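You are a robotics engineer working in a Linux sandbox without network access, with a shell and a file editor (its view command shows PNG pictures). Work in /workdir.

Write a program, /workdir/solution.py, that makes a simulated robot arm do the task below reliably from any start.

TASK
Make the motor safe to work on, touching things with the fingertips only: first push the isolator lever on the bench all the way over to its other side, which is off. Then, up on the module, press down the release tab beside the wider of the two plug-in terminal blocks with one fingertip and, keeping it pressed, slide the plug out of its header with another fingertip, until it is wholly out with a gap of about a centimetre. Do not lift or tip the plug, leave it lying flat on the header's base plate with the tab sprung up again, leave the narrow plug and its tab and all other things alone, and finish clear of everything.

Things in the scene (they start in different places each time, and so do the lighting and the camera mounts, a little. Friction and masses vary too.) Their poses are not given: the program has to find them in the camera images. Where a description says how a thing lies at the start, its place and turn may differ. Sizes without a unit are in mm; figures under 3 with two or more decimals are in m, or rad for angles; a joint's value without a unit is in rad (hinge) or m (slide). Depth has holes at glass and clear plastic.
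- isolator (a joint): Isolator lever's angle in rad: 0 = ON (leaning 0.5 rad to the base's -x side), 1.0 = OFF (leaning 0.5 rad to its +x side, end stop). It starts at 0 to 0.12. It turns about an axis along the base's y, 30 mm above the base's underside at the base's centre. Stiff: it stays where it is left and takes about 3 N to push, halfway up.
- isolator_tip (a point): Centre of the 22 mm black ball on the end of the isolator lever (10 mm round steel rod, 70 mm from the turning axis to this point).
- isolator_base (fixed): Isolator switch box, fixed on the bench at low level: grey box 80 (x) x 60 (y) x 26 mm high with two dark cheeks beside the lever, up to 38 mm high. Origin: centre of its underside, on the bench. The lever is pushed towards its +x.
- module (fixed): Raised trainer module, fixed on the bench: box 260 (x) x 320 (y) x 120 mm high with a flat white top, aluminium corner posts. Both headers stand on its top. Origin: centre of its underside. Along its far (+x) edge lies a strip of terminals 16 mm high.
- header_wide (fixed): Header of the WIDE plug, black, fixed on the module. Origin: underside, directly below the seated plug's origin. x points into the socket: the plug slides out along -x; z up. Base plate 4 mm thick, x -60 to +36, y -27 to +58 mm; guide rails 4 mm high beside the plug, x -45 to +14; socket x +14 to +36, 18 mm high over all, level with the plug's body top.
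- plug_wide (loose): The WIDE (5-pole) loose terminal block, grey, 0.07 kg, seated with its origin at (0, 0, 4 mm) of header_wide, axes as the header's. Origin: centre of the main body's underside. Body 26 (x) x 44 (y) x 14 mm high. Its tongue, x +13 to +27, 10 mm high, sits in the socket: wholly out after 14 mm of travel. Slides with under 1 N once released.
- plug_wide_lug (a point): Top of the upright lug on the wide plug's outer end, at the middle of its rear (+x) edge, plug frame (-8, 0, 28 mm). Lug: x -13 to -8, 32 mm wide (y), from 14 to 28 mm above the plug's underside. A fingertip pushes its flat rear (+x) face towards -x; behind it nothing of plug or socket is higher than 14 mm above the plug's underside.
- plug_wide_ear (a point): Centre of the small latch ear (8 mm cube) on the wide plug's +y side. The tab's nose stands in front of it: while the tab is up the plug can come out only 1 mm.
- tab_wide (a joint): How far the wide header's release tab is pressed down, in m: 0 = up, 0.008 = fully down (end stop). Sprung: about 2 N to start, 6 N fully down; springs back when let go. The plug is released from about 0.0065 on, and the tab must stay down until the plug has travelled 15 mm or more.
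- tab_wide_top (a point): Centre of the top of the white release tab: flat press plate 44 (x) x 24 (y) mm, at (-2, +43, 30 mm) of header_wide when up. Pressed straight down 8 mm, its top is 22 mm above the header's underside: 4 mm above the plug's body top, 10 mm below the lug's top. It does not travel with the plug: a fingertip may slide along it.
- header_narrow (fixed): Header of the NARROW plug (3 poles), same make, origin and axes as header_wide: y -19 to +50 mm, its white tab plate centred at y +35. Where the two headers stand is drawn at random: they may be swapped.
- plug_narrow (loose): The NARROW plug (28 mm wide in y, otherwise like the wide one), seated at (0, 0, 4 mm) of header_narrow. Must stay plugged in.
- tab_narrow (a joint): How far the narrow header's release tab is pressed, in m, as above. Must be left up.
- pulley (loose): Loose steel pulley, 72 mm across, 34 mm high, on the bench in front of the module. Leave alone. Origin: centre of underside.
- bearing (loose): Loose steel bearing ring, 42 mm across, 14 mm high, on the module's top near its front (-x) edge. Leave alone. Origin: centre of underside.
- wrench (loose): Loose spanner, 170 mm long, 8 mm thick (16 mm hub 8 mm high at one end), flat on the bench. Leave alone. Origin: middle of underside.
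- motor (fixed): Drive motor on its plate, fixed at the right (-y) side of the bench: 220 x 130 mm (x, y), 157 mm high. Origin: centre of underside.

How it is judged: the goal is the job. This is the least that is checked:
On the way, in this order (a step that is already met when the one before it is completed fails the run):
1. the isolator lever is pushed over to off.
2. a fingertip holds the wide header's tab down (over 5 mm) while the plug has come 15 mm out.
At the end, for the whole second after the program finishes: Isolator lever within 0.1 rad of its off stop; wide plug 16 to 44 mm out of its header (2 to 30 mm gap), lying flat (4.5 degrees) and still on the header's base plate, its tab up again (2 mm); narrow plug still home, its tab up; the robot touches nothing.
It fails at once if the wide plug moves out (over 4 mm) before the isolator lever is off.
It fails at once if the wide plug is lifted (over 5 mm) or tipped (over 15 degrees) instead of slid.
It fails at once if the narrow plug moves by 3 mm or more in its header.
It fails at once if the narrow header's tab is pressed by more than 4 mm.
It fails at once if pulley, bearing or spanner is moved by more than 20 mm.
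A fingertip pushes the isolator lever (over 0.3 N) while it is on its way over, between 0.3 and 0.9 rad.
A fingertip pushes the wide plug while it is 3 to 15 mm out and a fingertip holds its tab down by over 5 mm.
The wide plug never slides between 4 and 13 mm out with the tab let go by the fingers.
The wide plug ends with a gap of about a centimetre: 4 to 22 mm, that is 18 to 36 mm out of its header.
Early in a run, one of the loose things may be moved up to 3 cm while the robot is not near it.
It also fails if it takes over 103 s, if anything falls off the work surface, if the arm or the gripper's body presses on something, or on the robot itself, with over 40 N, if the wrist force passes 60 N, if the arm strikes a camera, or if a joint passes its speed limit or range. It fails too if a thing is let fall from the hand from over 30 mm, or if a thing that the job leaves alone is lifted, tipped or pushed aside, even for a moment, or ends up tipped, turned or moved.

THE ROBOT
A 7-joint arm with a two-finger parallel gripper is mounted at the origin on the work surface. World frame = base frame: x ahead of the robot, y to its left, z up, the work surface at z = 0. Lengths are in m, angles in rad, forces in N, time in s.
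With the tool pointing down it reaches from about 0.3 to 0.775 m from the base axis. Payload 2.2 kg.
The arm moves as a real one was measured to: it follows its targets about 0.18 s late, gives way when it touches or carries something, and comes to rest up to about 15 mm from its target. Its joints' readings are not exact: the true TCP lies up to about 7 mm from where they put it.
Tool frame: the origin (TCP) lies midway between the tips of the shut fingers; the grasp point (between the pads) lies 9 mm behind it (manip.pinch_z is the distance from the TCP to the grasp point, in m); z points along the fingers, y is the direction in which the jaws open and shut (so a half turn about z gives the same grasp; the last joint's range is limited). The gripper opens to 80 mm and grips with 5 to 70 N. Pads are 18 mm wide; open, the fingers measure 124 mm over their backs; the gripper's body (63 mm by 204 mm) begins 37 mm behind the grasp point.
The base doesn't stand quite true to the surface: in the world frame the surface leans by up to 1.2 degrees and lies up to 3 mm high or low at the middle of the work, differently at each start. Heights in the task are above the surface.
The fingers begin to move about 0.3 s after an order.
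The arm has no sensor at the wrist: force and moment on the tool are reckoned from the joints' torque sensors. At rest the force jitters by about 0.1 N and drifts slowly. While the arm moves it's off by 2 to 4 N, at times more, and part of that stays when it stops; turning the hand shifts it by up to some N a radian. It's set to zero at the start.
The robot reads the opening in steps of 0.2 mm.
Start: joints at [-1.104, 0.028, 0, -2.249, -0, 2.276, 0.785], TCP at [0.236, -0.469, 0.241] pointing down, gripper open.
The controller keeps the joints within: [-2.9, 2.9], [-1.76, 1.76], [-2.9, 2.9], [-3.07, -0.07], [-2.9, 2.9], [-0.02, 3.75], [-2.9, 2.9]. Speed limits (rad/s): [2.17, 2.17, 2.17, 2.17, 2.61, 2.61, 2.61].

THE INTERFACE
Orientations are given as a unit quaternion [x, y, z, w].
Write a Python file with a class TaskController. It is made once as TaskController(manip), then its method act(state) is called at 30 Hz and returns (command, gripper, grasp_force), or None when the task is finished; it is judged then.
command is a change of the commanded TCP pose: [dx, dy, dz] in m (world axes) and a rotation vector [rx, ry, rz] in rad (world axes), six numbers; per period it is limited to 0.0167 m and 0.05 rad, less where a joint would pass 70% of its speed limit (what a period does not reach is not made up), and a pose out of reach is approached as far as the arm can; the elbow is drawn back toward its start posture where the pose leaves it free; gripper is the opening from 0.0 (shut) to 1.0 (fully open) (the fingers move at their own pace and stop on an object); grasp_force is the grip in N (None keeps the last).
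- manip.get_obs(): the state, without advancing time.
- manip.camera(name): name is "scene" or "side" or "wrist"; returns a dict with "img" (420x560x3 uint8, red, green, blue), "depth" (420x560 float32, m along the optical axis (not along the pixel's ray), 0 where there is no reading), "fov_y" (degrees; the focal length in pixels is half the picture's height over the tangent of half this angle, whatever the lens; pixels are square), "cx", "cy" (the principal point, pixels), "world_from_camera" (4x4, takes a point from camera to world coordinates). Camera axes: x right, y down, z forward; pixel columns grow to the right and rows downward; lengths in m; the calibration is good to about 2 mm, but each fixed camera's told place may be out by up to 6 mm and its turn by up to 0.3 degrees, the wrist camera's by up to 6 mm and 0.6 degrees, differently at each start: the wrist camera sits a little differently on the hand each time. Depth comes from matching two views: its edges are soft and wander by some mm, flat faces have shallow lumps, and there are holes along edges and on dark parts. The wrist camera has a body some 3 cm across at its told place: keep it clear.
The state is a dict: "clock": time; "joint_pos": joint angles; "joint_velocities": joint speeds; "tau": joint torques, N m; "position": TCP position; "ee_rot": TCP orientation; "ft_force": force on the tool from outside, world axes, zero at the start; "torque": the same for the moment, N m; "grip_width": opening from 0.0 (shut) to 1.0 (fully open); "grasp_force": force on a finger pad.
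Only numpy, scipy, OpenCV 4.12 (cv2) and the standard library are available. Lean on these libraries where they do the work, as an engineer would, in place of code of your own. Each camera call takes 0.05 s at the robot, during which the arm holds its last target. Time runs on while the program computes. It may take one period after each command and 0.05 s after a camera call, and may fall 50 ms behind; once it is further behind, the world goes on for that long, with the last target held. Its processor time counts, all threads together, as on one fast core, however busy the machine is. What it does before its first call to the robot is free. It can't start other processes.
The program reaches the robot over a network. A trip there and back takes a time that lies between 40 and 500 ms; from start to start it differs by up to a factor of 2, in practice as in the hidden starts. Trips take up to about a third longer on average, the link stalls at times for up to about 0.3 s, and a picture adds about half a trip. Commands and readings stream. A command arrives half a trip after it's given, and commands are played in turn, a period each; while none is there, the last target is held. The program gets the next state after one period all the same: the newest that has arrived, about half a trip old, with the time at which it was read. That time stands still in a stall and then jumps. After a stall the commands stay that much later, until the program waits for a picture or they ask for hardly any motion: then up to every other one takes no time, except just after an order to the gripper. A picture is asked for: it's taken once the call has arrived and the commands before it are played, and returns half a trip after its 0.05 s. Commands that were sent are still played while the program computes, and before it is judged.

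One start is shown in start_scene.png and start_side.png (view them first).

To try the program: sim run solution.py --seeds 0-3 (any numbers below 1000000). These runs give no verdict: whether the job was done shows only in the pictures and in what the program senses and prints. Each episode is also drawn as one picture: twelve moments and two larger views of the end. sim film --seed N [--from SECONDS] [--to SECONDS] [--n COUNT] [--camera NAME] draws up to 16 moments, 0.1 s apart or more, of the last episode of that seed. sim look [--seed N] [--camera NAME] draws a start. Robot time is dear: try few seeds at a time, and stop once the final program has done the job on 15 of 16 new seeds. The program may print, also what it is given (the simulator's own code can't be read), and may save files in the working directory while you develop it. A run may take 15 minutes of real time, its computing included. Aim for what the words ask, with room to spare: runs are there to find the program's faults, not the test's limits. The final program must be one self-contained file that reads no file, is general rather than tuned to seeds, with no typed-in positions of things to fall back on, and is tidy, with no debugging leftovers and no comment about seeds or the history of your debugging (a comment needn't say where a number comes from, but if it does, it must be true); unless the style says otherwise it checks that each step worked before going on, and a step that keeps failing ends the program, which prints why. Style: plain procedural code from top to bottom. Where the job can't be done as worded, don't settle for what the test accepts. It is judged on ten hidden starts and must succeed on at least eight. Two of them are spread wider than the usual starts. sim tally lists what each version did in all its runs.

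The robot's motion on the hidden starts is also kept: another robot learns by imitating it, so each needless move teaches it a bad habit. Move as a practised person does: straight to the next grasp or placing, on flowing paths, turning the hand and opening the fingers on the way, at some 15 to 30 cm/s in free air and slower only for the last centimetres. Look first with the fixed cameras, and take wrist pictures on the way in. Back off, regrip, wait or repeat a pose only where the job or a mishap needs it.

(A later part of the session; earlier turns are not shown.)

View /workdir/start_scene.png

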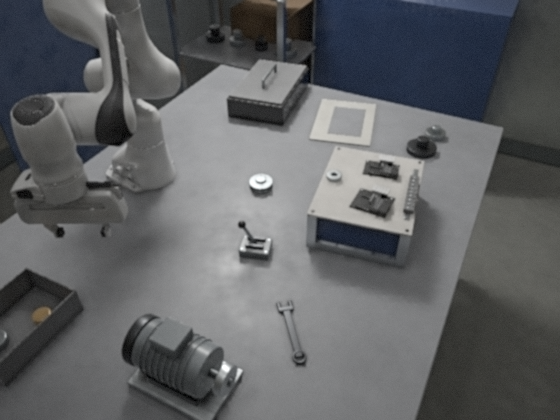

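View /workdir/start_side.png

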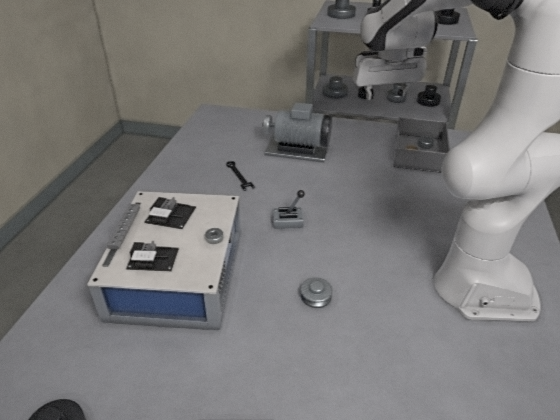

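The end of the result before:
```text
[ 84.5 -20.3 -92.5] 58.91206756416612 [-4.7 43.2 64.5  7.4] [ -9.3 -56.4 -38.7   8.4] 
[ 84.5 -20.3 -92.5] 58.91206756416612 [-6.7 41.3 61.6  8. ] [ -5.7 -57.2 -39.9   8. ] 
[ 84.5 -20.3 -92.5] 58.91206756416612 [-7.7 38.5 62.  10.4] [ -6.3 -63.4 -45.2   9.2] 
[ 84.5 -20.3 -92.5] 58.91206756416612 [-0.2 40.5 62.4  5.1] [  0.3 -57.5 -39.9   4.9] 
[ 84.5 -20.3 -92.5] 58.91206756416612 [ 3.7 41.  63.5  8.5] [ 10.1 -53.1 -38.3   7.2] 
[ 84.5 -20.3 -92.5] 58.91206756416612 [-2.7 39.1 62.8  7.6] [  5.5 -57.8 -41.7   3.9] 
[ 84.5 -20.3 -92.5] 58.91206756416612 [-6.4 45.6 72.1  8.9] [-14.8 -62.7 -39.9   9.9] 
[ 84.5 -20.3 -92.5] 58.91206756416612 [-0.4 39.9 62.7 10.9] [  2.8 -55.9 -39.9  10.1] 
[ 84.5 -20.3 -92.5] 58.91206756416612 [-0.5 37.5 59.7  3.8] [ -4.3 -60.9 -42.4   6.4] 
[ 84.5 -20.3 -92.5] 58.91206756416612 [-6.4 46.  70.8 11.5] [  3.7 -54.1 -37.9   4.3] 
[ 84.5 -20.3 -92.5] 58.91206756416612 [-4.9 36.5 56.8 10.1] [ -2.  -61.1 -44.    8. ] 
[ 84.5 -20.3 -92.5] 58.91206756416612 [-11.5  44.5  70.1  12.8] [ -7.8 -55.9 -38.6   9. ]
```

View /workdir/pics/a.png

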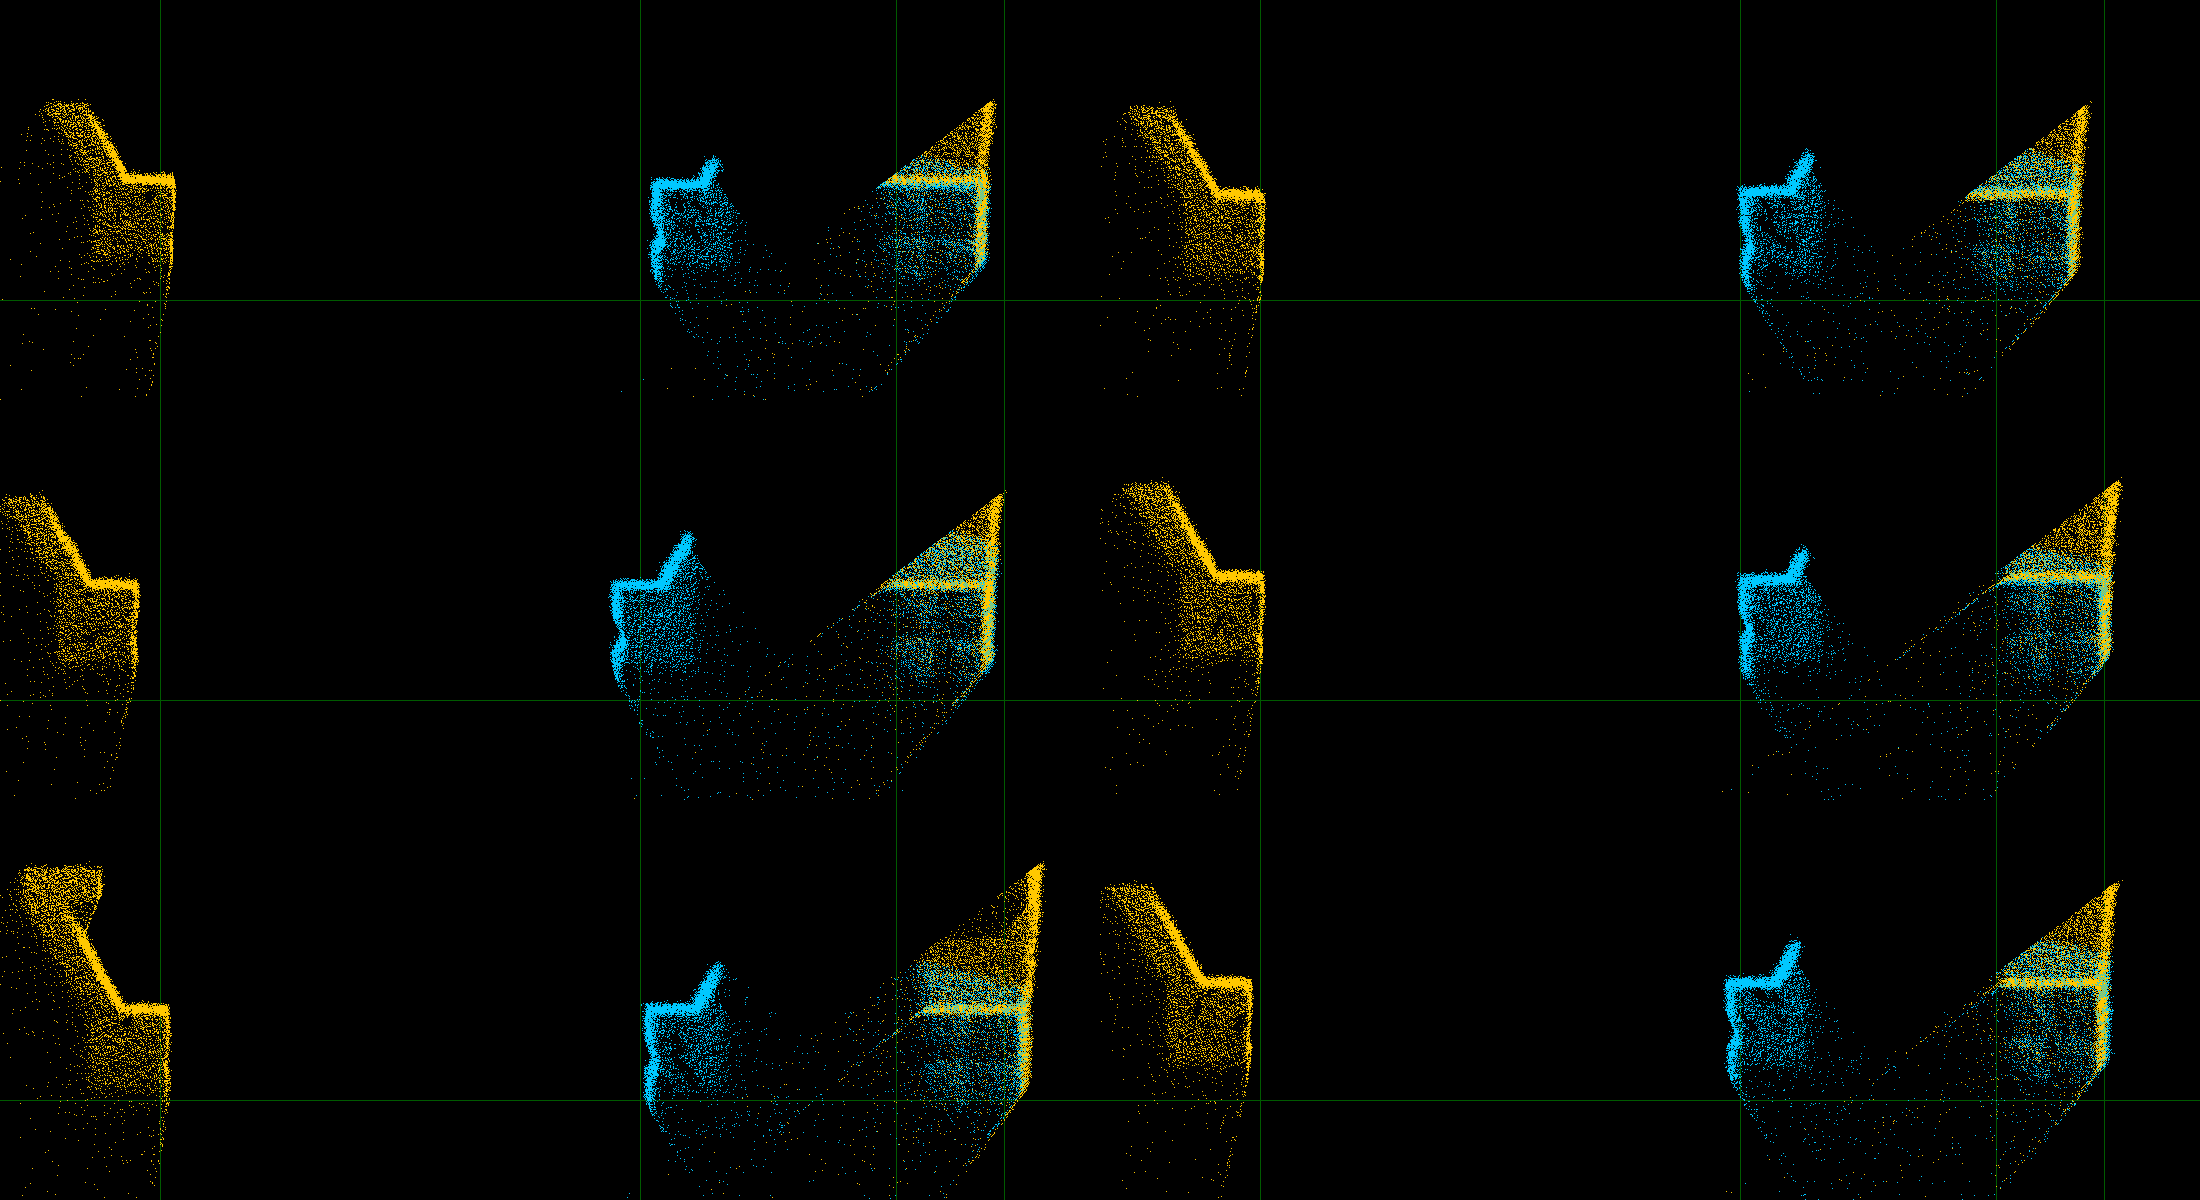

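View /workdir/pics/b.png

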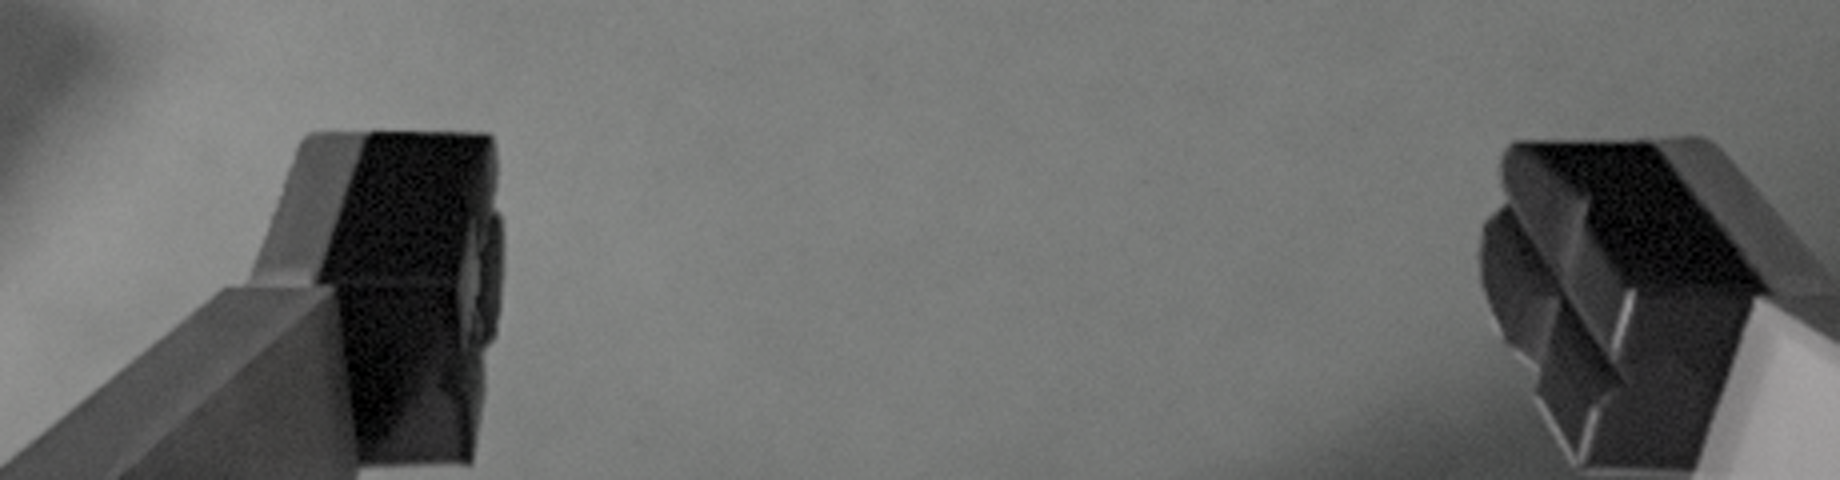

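```bash
cd /workdir; cat > solution.py <<'E'
"""Switch the isolator off, then release the wide terminal plug and slide it out.

The fixed cameras place the lever and the headers roughly; a wrist picture on the way in
places each exactly. One fingertip holds the tab down and slides along it while the other
pushes the plug's lug. Poses are 4x4 matrices, lengths are in m and angles in rad.
"""
from types import SimpleNamespace

import cv2
import numpy as np
from scipy import ndimage
from scipy.interpolate import BPoly, CubicSpline
from scipy.optimize import least_squares
from scipy.spatial import cKDTree
from scipy.spatial.transform import Rotation

DT = 1 / 30
TRIES = 3

# Hand
FULL_OPENING = 0.080
PAD_HALF = 0.009            # half a fingertip's width, tool x
PAD_LENGTH = 0.0185         # from the tip up to the ledge behind the pad
FINGER_THICKNESS = 0.013    # tool y

# Isolator
PIVOT_HEIGHT = 0.030
LEVER_LENGTH = 0.070
BALL_RADIUS = 0.011
LEVER_OFF = 1.0
LEVER_OPENING = 0.006       # a slit between the fingertips cradles the ball
BALL_BITE = 0.008           # the tips pass this far below the ball's centre
ISOLATOR_BOXES = [((-0.040, -0.030, 0.0), (0.040, 0.030, 0.026))]

# Module and headers
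MODULE_HEIGHT = 0.120
WIDE, NARROW = 0.022, 0.014  # half widths of the plugs
TAB_Y, TAB_UP, TAB_STROKE = 0.043, 0.030, 0.008
LUG_X = -0.008
PLUG_OUT = 0.025            # travel that leaves a gap of about a centimetre
PLUG_OPENING = TAB_Y - FINGER_THICKNESS
PRESS = 0.012               # the target lies this far below the tab's end stop


class StepFailed(Exception):
    """A step of the job could not be done."""


# ---------------------------------------------------------------- geometry

def pose(position=(0, 0, 0), yaw=0.0, roll=0.0):
    T = np.eye(4)
    T[:3, :3] = Rotation.from_euler("xz", [roll, yaw]).as_matrix()
    T[:3, 3] = position
    return T


def apply(T, points):
    return np.asarray(points) @ T[:3, :3].T + T[:3, 3]


def local(T, points):
    return (np.asarray(points) - T[:3, 3]) @ T[:3, :3]


def hand_at(frame, position, roll=0.0):
    """Tool pose with the fingers pointing down and the camera on the frame's +x side."""
    return frame @ pose(position, roll=np.pi + roll)


def difference(A, B):
    """Shift and rotation vector, in world axes, that lead from pose B to pose A."""
    turn = Rotation.from_matrix(A[:3, :3] @ B[:3, :3].T)
    return np.r_[A[:3, 3] - B[:3, 3], turn.as_rotvec()]


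def displaced(T, change):
    moved = T.copy()
    moved[:3, :3] = Rotation.from_rotvec(change[3:]).as_matrix() @ T[:3, :3]
    moved[:3, 3] += change[:3]
    return moved


def box_distance(points, boxes):
    """Signed distance from points to a union of boxes, each given as (low, high) corners."""
    low, high = np.moveaxis(np.array(boxes), 1, 0)
    q = np.abs(points[..., None, :] - (low + high) / 2) - (high - low) / 2
    return (np.linalg.norm(np.maximum(q, 0), axis=-1) + np.minimum(q.max(-1), 0)).min(-1)


def header_boxes(half, out=0.0, pressed=0.0):
    """Base plate, socket, plug body, tongue, lug and tab, in the header's frame."""
    tab = TAB_UP - pressed
    return [((-0.060, -half - 0.005, 0.0), (0.036, half + 0.036, 0.004)),
            ((0.014, -half - 0.005, 0.0), (0.036, half + 0.005, 0.018)),
            ((-0.013 - out, -half, 0.0), (0.013 - out, half, 0.018)),
            ((-out, -half + 0.003, 0.0), (0.027 - out, half - 0.003, 0.014)),
            ((-0.013 - out, -half + 0.006, 0.0), (LUG_X - out, half - 0.006, 0.032)),
            ((-0.024, half + 0.009, tab - 0.004), (0.020, half + 0.033, tab))]


def ball_centre(angle):
    """Centre of the lever's ball in the isolator's frame."""
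    lean = angle - LEVER_OFF / 2
    return np.array([LEVER_LENGTH * np.sin(lean), 0, PIVOT_HEIGHT + LEVER_LENGTH * np.cos(lean)])


# ---------------------------------------------------------------- point clouds

def focal_length(picture):
    return picture["depth"].shape[0] / 2 / np.tan(np.radians(picture["fov_y"]) / 2)


def cloud(picture):
    """World point of every pixel; NaN where there is no depth."""
    depth = np.where(picture["depth"] > 0, picture["depth"], np.nan)
    row, column = np.indices(depth.shape)
    scale = depth / focal_length(picture)
    points = np.dstack([(column - picture["cx"]) * scale, (row - picture["cy"]) * scale, depth])
    return apply(picture["world_from_camera"], points)


def thinned(points, count):
    return points[::max(1, len(points) // count)]


def clusters(points, cell=0.006):
    """Groups of points that hang together when seen from above."""
    if len(points) == 0:
        return []
    cells = tuple(((points[:, :2] - points[:, :2].min(0)) / cell).astype(int).T)
    grid = np.zeros(np.max(cells, axis=1) + 1, bool)
    grid[cells] = True
    labels = ndimage.label(grid, np.ones((3, 3)))[0][cells]
    return [points[labels == i] for i in np.flatnonzero(np.bincount(labels) >= 8)]


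def level(frame, points, band):
    """Lay a frame's xy plane into the dominant flat surface within band of it."""
    p = local(frame, points)
    p = thinned(p[np.abs(p[:, 2]) < band], 6000)
    if len(p) < 300:
        raise StepFailed("a supporting surface is not in view")
    A = np.c_[p[:, :2], np.ones(len(p))]
    plane = np.array([0, 0, np.median(p[:, 2])])
    for share in (0.6, 0.3, 0.15, 0.1):
        inliers = np.abs(A @ plane - p[:, 2]) < share * band
        plane = np.linalg.lstsq(A[inliers], p[inliers, 2], rcond=None)[0]
    return frame @ displaced(np.eye(4), np.array([0, 0, plane[2], plane[1], -plane[0], 0]))


# ---------------------------------------------------------------- fixed cameras

def survey(picture):
    """The bench's frame as this camera sees it, and the points within reach in that frame."""
    points = cloud(picture).reshape(-1, 3)
    x, y, z = points.T
    points = points[(x > 0.2) & (x < 0.9) & (np.abs(y) < 0.65) & (z > -0.05) & (z < 0.2)]
    bench = level(np.eye(4), points, 0.035)
    return bench, local(bench, points)


def find_isolator(bench, points):
    """Rough isolator frame: a small thing at the ball's height, leaning over a low box."""
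    best_score, best = 60, None
    for group in clusters(points[points[:, 2] > 0.06]):
        top = np.percentile(group[:, 2], 95)
        if not 0.075 < top < 0.115 or np.ptp(group[:, :2], axis=0).max() > 0.10:
            continue
        below_ball = np.r_[np.median(group[group[:, 2] > top - 0.015, :2], axis=0), 0]
        near = points[np.linalg.norm(points - below_ball, axis=1) < 0.11]
        votes = np.select([near[:, 2] < 0.012, near[:, 2] < 0.042], [-1, 1], 0)
        for yaw in np.radians(np.arange(-88, 89, 4)):
            frame = pose(below_ball, yaw) @ pose((-ball_centre(0.06)[0], 0, 0))
            on_box = (np.abs(local(frame, near)[:, :2]) < ISOLATOR_BOXES[0][1][:2]).all(1)
            if votes[on_box].sum() > best_score:
                best_score, best = votes[on_box].sum(), bench @ frame
    return best


def find_module_top(bench, points):
    """Frame in the middle of the module's top, x along its shorter side, away from the robot."""
    for group in sorted(clusters(points[np.abs(points[:, 2] - MODULE_HEIGHT) < 0.009]),
                        key=len, reverse=True):
        centre, size, turn = cv2.minAreaRect(group[:, :2].astype(np.float32))
        if np.allclose(sorted(size), (0.26, 0.32), atol=0.05):
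            yaw = np.radians(turn) + (np.pi / 2 if size[0] > size[1] else 0)
            return bench @ pose((*centre, MODULE_HEIGHT), (yaw + np.pi / 2) % np.pi - np.pi / 2)
    return None


def header_template(half, yaw, shear, cell):
    """How a header looks in a plan view made from a slanting camera; its origin is central."""
    fine, size = 4, 2 * round(0.072 / cell) + 1
    canvas = np.ones((fine * size, fine * size), np.float32)
    for box, shade in zip(header_boxes(half), (0.3, 0.3, 0.55, 0.55, 0.55, 1.0)):
        corners = apply(pose(yaw=yaw), np.array(np.meshgrid(*zip(*box))).reshape(3, -1).T)
        pixels = (corners[:, :2] + corners[:, 2:] * shear) * fine / cell + (fine * size - 1) / 2
        cv2.fillConvexPoly(canvas, cv2.convexHull(np.round(pixels).astype(np.int32)), shade)
    return cv2.resize(canvas, (size, size), interpolation=cv2.INTER_AREA)


def find_wide_header(picture, module_top):
    """Rough frame of the wide header: match both widths in a plan view of the module's top."""
    cell = 0.002
    grid = np.dstack(np.meshgrid(np.arange(-0.19, 0.19, cell), np.arange(-0.21, 0.21, cell), 0.0))
    camera = picture["world_from_camera"]
    rays = local(camera, apply(module_top, grid))
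    pixels = rays[..., :2] / rays[..., 2:] * focal_length(picture) + (picture["cx"], picture["cy"])
    grey = cv2.cvtColor(picture["img"], cv2.COLOR_RGB2GRAY).astype(np.float32)
    plan = cv2.remap(grey, pixels.astype(np.float32), None, cv2.INTER_LINEAR)
    on_top = (np.abs(grid[..., :2]) < (0.125, 0.155)).all(-1)
    plan[~on_top] = np.median(plan[on_top])

    eye = local(module_top, camera[:3, 3])
    yaws = np.radians(np.arange(-33, 34, 3))
    scores = np.array([[cv2.matchTemplate(plan, header_template(half, yaw, -eye[:2] / eye[2], cell),
                                          cv2.TM_CCOEFF_NORMED) for yaw in yaws]
                       for half in (WIDE, NARROW)])
    margin = (plan.shape[0] - scores.shape[2]) // 2
    grid = grid[margin:-margin, margin:-margin]

    free, headers = np.ones(grid.shape[:2], bool), []
    for _ in range(2):
        peak = np.unravel_index(np.argmax(scores.max((0, 1)) * free), free.shape)
        distance = np.linalg.norm(grid - grid[peak], axis=-1)
        wide, narrow = scores * (distance < 0.03)
        free &= distance > 0.08
        if max(wide.max(), narrow.max()) < 0.5:
            return None
        turn, row, column = np.unravel_index(wide.argmax(), wide.shape)
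        headers.append((wide.max() - narrow.max(), pose(grid[row, column], yaws[turn])))
    return module_top @ max(headers, key=lambda header: header[0])[1]


def look_around(manip):
    """Rough isolator and wide header frames, and the points of everything standing about."""
    for _ in range(TRIES):
        pictures = [manip.camera("scene"), manip.camera("side")]
        scene, side = (survey(picture) for picture in pictures)
        isolator = find_isolator(*scene)
        if isolator is None:
            isolator = find_isolator(*side)
        header = None
        for picture, view in ((pictures[1], side), (pictures[0], scene)):
            module_top = find_module_top(*view) if header is None else None
            if module_top is not None:
                header = find_wide_header(picture, module_top)
        if isolator is not None and header is not None:
            standing = np.vstack([points[points[:, 2] > 0.06] for _, points in (scene, side)])
            return isolator, header, apply(scene[0], standing)
    raise StepFailed("the fixed cameras do not show the "
                     + ("isolator" if isolator is None else "headers"))


# ---------------------------------------------------------------- wrist camera

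def calibrate_wrist(picture, tool, opening):
    """The camera's told pose on the hand, and the shift that puts the fingertips it sees right."""
    points = local(tool, cloud(picture).reshape(-1, 3))
    points = thinned(points[(points[:, 2] < 0) & (points[:, 2] > -0.035)], 6000)
    shift = np.zeros(3)
    for reach in (0.010, 0.005, 0.002, 0.0015):
        x, y, z = (points + shift).T
        depth_in = np.abs(y) - opening / 2
        beside = (z > -PAD_LENGTH + 0.003) & (z < -0.006)
        across = (depth_in > 0.002) & (depth_in < 0.007)
        along = np.abs(x) < PAD_HALF - 0.003
        front = x[beside & across] - PAD_HALF
        left, right = (side * depth_in[beside & along & (side * y > 0)] for side in (1, -1))
        ledge = z[across & along] + PAD_LENGTH
        faces = [face[np.abs(face) < reach] for face in (front, left, right, ledge)]
        front, left, right, ledge = (np.median(f) if len(f) > 10 else 0.0 for f in faces)
        shift -= (front, (left + right) / 2, ledge)
    if np.linalg.norm(shift) > 0.012:
        raise StepFailed("the wrist camera does not show the fingertips where they should be")
    return np.linalg.inv(tool) @ picture["world_from_camera"], shift


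def wrist_points(arm):
    """Take a wrist picture and return its world points, without the fingers."""
    picture = arm.manip.camera("wrist")
    arm.sent[:] = [arm.sent[-1]]
    tool = picture["world_from_camera"] @ np.linalg.inv(arm.mount)
    points = local(tool, cloud(picture)) + arm.mount_shift
    fingers = (points[..., 2] < 0.005) & (np.abs(points[..., 0]) < PAD_HALF + 0.003)
    fingers = ndimage.binary_dilation(ndimage.binary_opening(fingers), iterations=6)
    return apply(tool, points[~fingers & np.isfinite(points[..., 2])])


def fit_boxes(frame, points, boxes):
    """Slide and turn a frame in its plane until the boxes fit the points."""
    points = thinned(local(frame, points), 2000)

    def misfit(place, sample=points):
        return box_distance(local(pose((*place[:2], 0), place[2]), sample), boxes)

    steps = np.arange(-0.02, 0.021, 0.005)
    guesses = np.array(np.meshgrid(steps, steps, (-0.15, 0, 0.15))).reshape(3, -1).T
    few = thinned(points, 120)
    place = min(guesses, key=lambda guess: np.minimum(np.abs(misfit(guess, few)), 0.006).sum())
    for loss in ("soft_l1", "cauchy"):
        place = least_squares(misfit, place, loss=loss, f_scale=0.001, x_scale=(1, 1, 30),
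                              ftol=1e-4, max_nfev=15).x
    return frame @ pose((*place[:2], 0), place[2]), np.mean(np.abs(misfit(place)) < 0.002)


def find_ball(isolator, points):
    """Centre of the lever's ball, in the isolator's frame."""
    p = local(isolator, points)
    p = p[(np.abs(p[:, 0]) < 0.065) & (np.abs(p[:, 1]) < 0.030) & (p[:, 2] > 0.085) & (p[:, 2] < 0.117)]
    if len(p) < 60:
        raise StepFailed("the wrist camera does not show the lever's ball")
    p = thinned(max(clusters(p, 0.003), key=len), 500)
    return least_squares(lambda centre: np.linalg.norm(p - centre, axis=1) - BALL_RADIUS,
                         np.median(p, axis=0) - (0, 0, 0.008), loss="cauchy", f_scale=0.0007).x


def lever_angle(ball):
    return np.arcsin(np.clip(ball[0] / LEVER_LENGTH, -1, 1)) + LEVER_OFF / 2


def locate_isolator(rough, points):
    """Exact isolator frame and the lever's angle."""
    frame = level(rough, points, 0.018)
    p = local(frame, points)
    top = p[(np.abs(p[:, :2]) < 0.075).all(1) & (np.abs(p[:, 2] - 0.023) < 0.006)]
    groups = clusters(top, 0.003)
    if not groups:
        raise StepFailed("the wrist camera does not show the isolator")
    top = min(groups, key=lambda group: np.linalg.norm(group.mean(0)) / np.sqrt(len(group)))
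    frame, agreement = fit_boxes(frame, apply(frame, top), ISOLATOR_BOXES)
    ball = find_ball(frame, points)
    if agreement < 0.6 or abs(ball[1]) > 0.008:
        raise StepFailed("the isolator does not match its description")
    return frame @ pose((0, ball[1], 0)), lever_angle(ball)


def header_points(frame, points):
    p = local(frame, points)
    inside = (p > (-0.075, -0.045, 0.0025)) & (p < (0.050, 0.075, 0.040))
    return points[inside.all(1)]


def locate_header(rough, points):
    """Exact frame of the wide header, with its plug still seated."""
    near = np.linalg.norm(local(rough, points)[:, :2], axis=1) < 0.13
    frame = level(rough, points[near], 0.018)
    frame = level(frame, points[near], 0.008)
    frame, _ = fit_boxes(frame, header_points(frame, points), header_boxes(WIDE))
    p = local(frame, header_points(frame, points))
    agreement = np.mean(np.abs(box_distance(thinned(p, 2000), header_boxes(WIDE))) < 0.002)
    if agreement < 0.7:
        raise StepFailed("the header below the hand does not match the wide one")
    return frame


def plug_state(header, points):
    """How far the plug is out and how far its tab is down."""
    p = local(header, header_points(header, points))
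    tab = p[(np.abs(p[:, 0]) < 0.016) & (np.abs(p[:, 1] - TAB_Y) < 0.008) & (p[:, 2] > 0.016)]
    plug = thinned(p[(np.abs(p[:, 1]) < 0.012) & (p[:, 2] > 0.008)], 600)
    if len(tab) < 30 or len(plug) < 30:
        raise StepFailed("the wrist camera does not show the plug and its tab")
    travels = np.arange(0, 0.048, 0.0005)
    misfits = [np.minimum(np.abs(box_distance(plug, header_boxes(WIDE, out))), 0.003).sum()
               for out in travels]
    return travels[np.argmin(misfits)], TAB_UP - np.median(tab[:, 2])
E
cat > t4.py <<'E'
from solution import *
import solution as S
import glob,pickle,time;np.set_printoptions(precision=1,suppress=True,linewidth=200)
def tool(st):
    T=np.eye(4);T[:3,:3]=Rotation.from_quat(st['ee_rot']).as_matrix();T[:3,3]=st['position'];return T
class M:
    def __init__(s,d):s.d=d
    def camera(s,n):return s.d[n]
def desc(T):return np.r_[T[:3,3]*1e3,np.degrees(Rotation.from_matrix(T[:3,:3]).as_euler('xyz'))]
def draw(pic,arm,F,boxes,pts=()):
    im=cv2.resize(pic['img'][...,::-1],None,fx=2,fy=2,interpolation=cv2.INTER_CUBIC);im=(255*(im/255.)**.7).astype('u1')
    t=pic['world_from_camera']@np.linalg.inv(arm.mount);C=t@pose(arm.mount_shift)@arm.mount
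    def pr(P):
        r=local(C,apply(F,P));return np.round((r[:,:2]/r[:,2:]*focal_length(pic)+(pic['cx']+.25,pic['cy']+.25))*2).astype('i4')
    for lo,hi in boxes:
        cv2.polylines(im,[pr([(lo[0],lo[1],hi[2]),(hi[0],lo[1],hi[2]),hi,(lo[0],hi[1],hi[2])])],True,(0,255,0))
    for p in pts:cv2.circle(im,tuple(map(int,pr([p])[0])),3,(0,0,255))
    return im
if __name__=='__main__':
  sh=[]
  for f in sorted(glob.glob('data/start*')):
    d=pickle.load(open(f,'rb'));t=time.process_time()
    i,h,_=look_around(M(d));m,s=calibrate_wrist(d['wrist'],tool(d['state']),.08);sh.append(s)
    print(desc(i),desc(h),s*1e3,round(time.process_time()-t,2))
  print(np.mean(sh,0)*1e3);st0=d['state'];ims=[]
  for f in sorted(glob.glob('data/probe*')):
    D=pickle.load(open(f,'rb'));i,h,_=look_around(M(D))
    m,s=calibrate_wrist(D['wrist'],tool(st0),.08);print(desc(i),desc(h),s*1e3)
    for k in range(6):
        if k==2:continue
        pic=D['w'][k][0];t=time.process_time()
        arm=SimpleNamespace(manip=M({'wrist':pic}),sent=[0],mount=m,mount_shift=s);P=wrist_points(arm)
        if k<2:F,a=locate_isolator(i,P);print('  ',desc(F),round(a,3),find_ball(F,P)*1e3,end=' ');im=draw(pic,arm,F,ISOLATOR_BOXES,[ball_centre(a)])
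        else:F=locate_header(h,P);print('  ',desc(F),np.array(plug_state(F,P))*1e3,end=' ');im=draw(pic,arm,F,header_boxes(WIDE))
        print(round(time.process_time()-t,2))
        if k in(1,3,4):ims.append(im[:700,350:1050] if k==1 else im[140:,350:1050])
  cv2.imwrite('pics/a.png',np.vstack([np.hstack(ims[i:i+3]) for i in(0,3,6)]))
E
OMP_NUM_THREADS=1 python3 t4.py
```

View /workdir/pics/a.png

```text
[ 437.3 -158.3   13.6    0.9    0.2    8. ] [585.8 138.5 117.6   0.7   0.3  -5.4] [ 3.7 -2.5  1.2] 0.19
[ 546.1 -328.    -4.     1.1    0.2  -20. ] [638.7 203.6 123.2   1.   -0.2 -17.7] [ 5.2 -0.8 -0.7] 0.16
[ 576.1 -290.7    0.8   -0.     0.9  -12. ] [680.5 206.3 117.6  -0.    1.1   7.3] [2.7 3.9 0.7] 0.18
[ 460.1 -236.7   -6.7    0.4   -1.1   -8. ] [629.4 160.5 127.    0.1  -1.2  -7. ] [-0.1 -0.6  1.9] 0.17
[ 568.3 -323.8   -0.6    0.9   -0.2   28. ] [672.7 -48.8 120.5   1.1   0.2 -14.4] [-3.3 -1.6 -3.3] 0.16
[ 482.  -293.5    0.2    0.8   -0.8   28. ] [661.3 230.9 127.7   0.9  -0.5  -0.3] [0.1 1.4 1. ] 0.15
[ 540.5 -346.5    4.    -0.3    0.8  -40. ] [515.4  66.7 127.2   0.    0.7  -6. ] [ 0.1 -2.   3.8] 0.16
[ 474.8 -216.6   10.4   -0.3    0.8  -12. ] [614.7  57.5 114.9  -0.3   0.8 -15.7] [-0.2 -0.3 -5.4] 0.17
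[ 422.6 -306.8   -2.7   -0.2    0.4   24. ] [672.4 147.9 118.5  -0.2   0.6   4.2] [2.  2.3 1. ] 0.19
[ 603.9 -216.     6.     0.2    0.7   24. ] [671.4  52.1 106.    0.1   1.   15.7] [ 0.7 -2.5  1.1] 0.12
[ 454.9 -327.9    5.7    0.5    0.7   -8. ] [700.9  85.8 119.1   0.6   0.9   1.4] [ 4.4  3.5 -3. ] 0.11
[ 517.9 -360.8   -3.8   -0.4   -0.3    0. ] [537.6 -19.  117.2  -0.1  -0.5 -19.8] [ 5.8 -1.6 -2. ] 0.15
[ 1.8 -0.1 -0.3]
[ 437.3 -158.3   13.6    0.9    0.2    8. ] [585.8 138.5 117.6   0.7   0.3  -5.4] [ 3.7 -2.5  1.2]
   [ 437.5 -161.9    4.4    0.1   -0.3    6.8] 0.091 [-27.8  -0.   94. ] 0.16
   [ 437.7 -160.2    4.5    0.2   -0.4    7.9] 0.089 [-28.   -0.   94.3] 0.1
   [590.5 135.  128.6   0.6  -1.   -6. ] [ 0.  -0.1] 0.2
   [589.9 135.2 128.7   0.6  -1.   -6. ] [ 0.  -0.1] 0.19
   [590.  135.5 128.9   0.6  -1.   -5.7] [ 0.  -0.2] 0.19
[ 546.1 -328.    -4.     1.1    0.2  -20. ] [638.7 203.6 123.2   1.   -0.2 -17.7] [ 5.2 -0.7 -0.7]
   [ 553.1 -346.6    1.1   -0.5   -0.7  -22. ] 0.001 [-33.5  -0.   91.5] 0.1
   [ 552.6 -344.6    1.    -0.4   -0.7  -22.3] 0.013 [-32.8   0.   91.6] 0.09
   [636.5 191.2 128.3   0.3  -1.3 -20.3] [0.  0.2] 0.21
   [635.8 192.1 128.3   0.3  -1.3 -19.9] [0. 0.] 0.17
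   [635.7 192.  128.7   0.3  -1.3 -20.1] [0. 0.] 0.18
[ 576.1 -290.7    0.8   -0.     0.9  -12. ] [680.5 206.3 117.6  -0.    1.1   7.3] [2.7 3.9 0.7]
   [ 571.6 -297.     4.    -1.2    0.3  -15.1] 0.131 [-25.3  -0.   94.4] 0.1
   [ 572.  -295.7    3.8   -1.1    0.3  -14.8] 0.127 [-25.5  -0.   94.4] 0.1
   [691.5 198.2 121.8  -0.7  -0.1   7.9] [ 0. -0.] 0.18
   [691.1 198.2 121.8  -0.7  -0.1   8. ] [0.  0.1] 0.18
   [690.9 198.9 122.   -0.6  -0.    8.1] [0. 0.] 0.18
```

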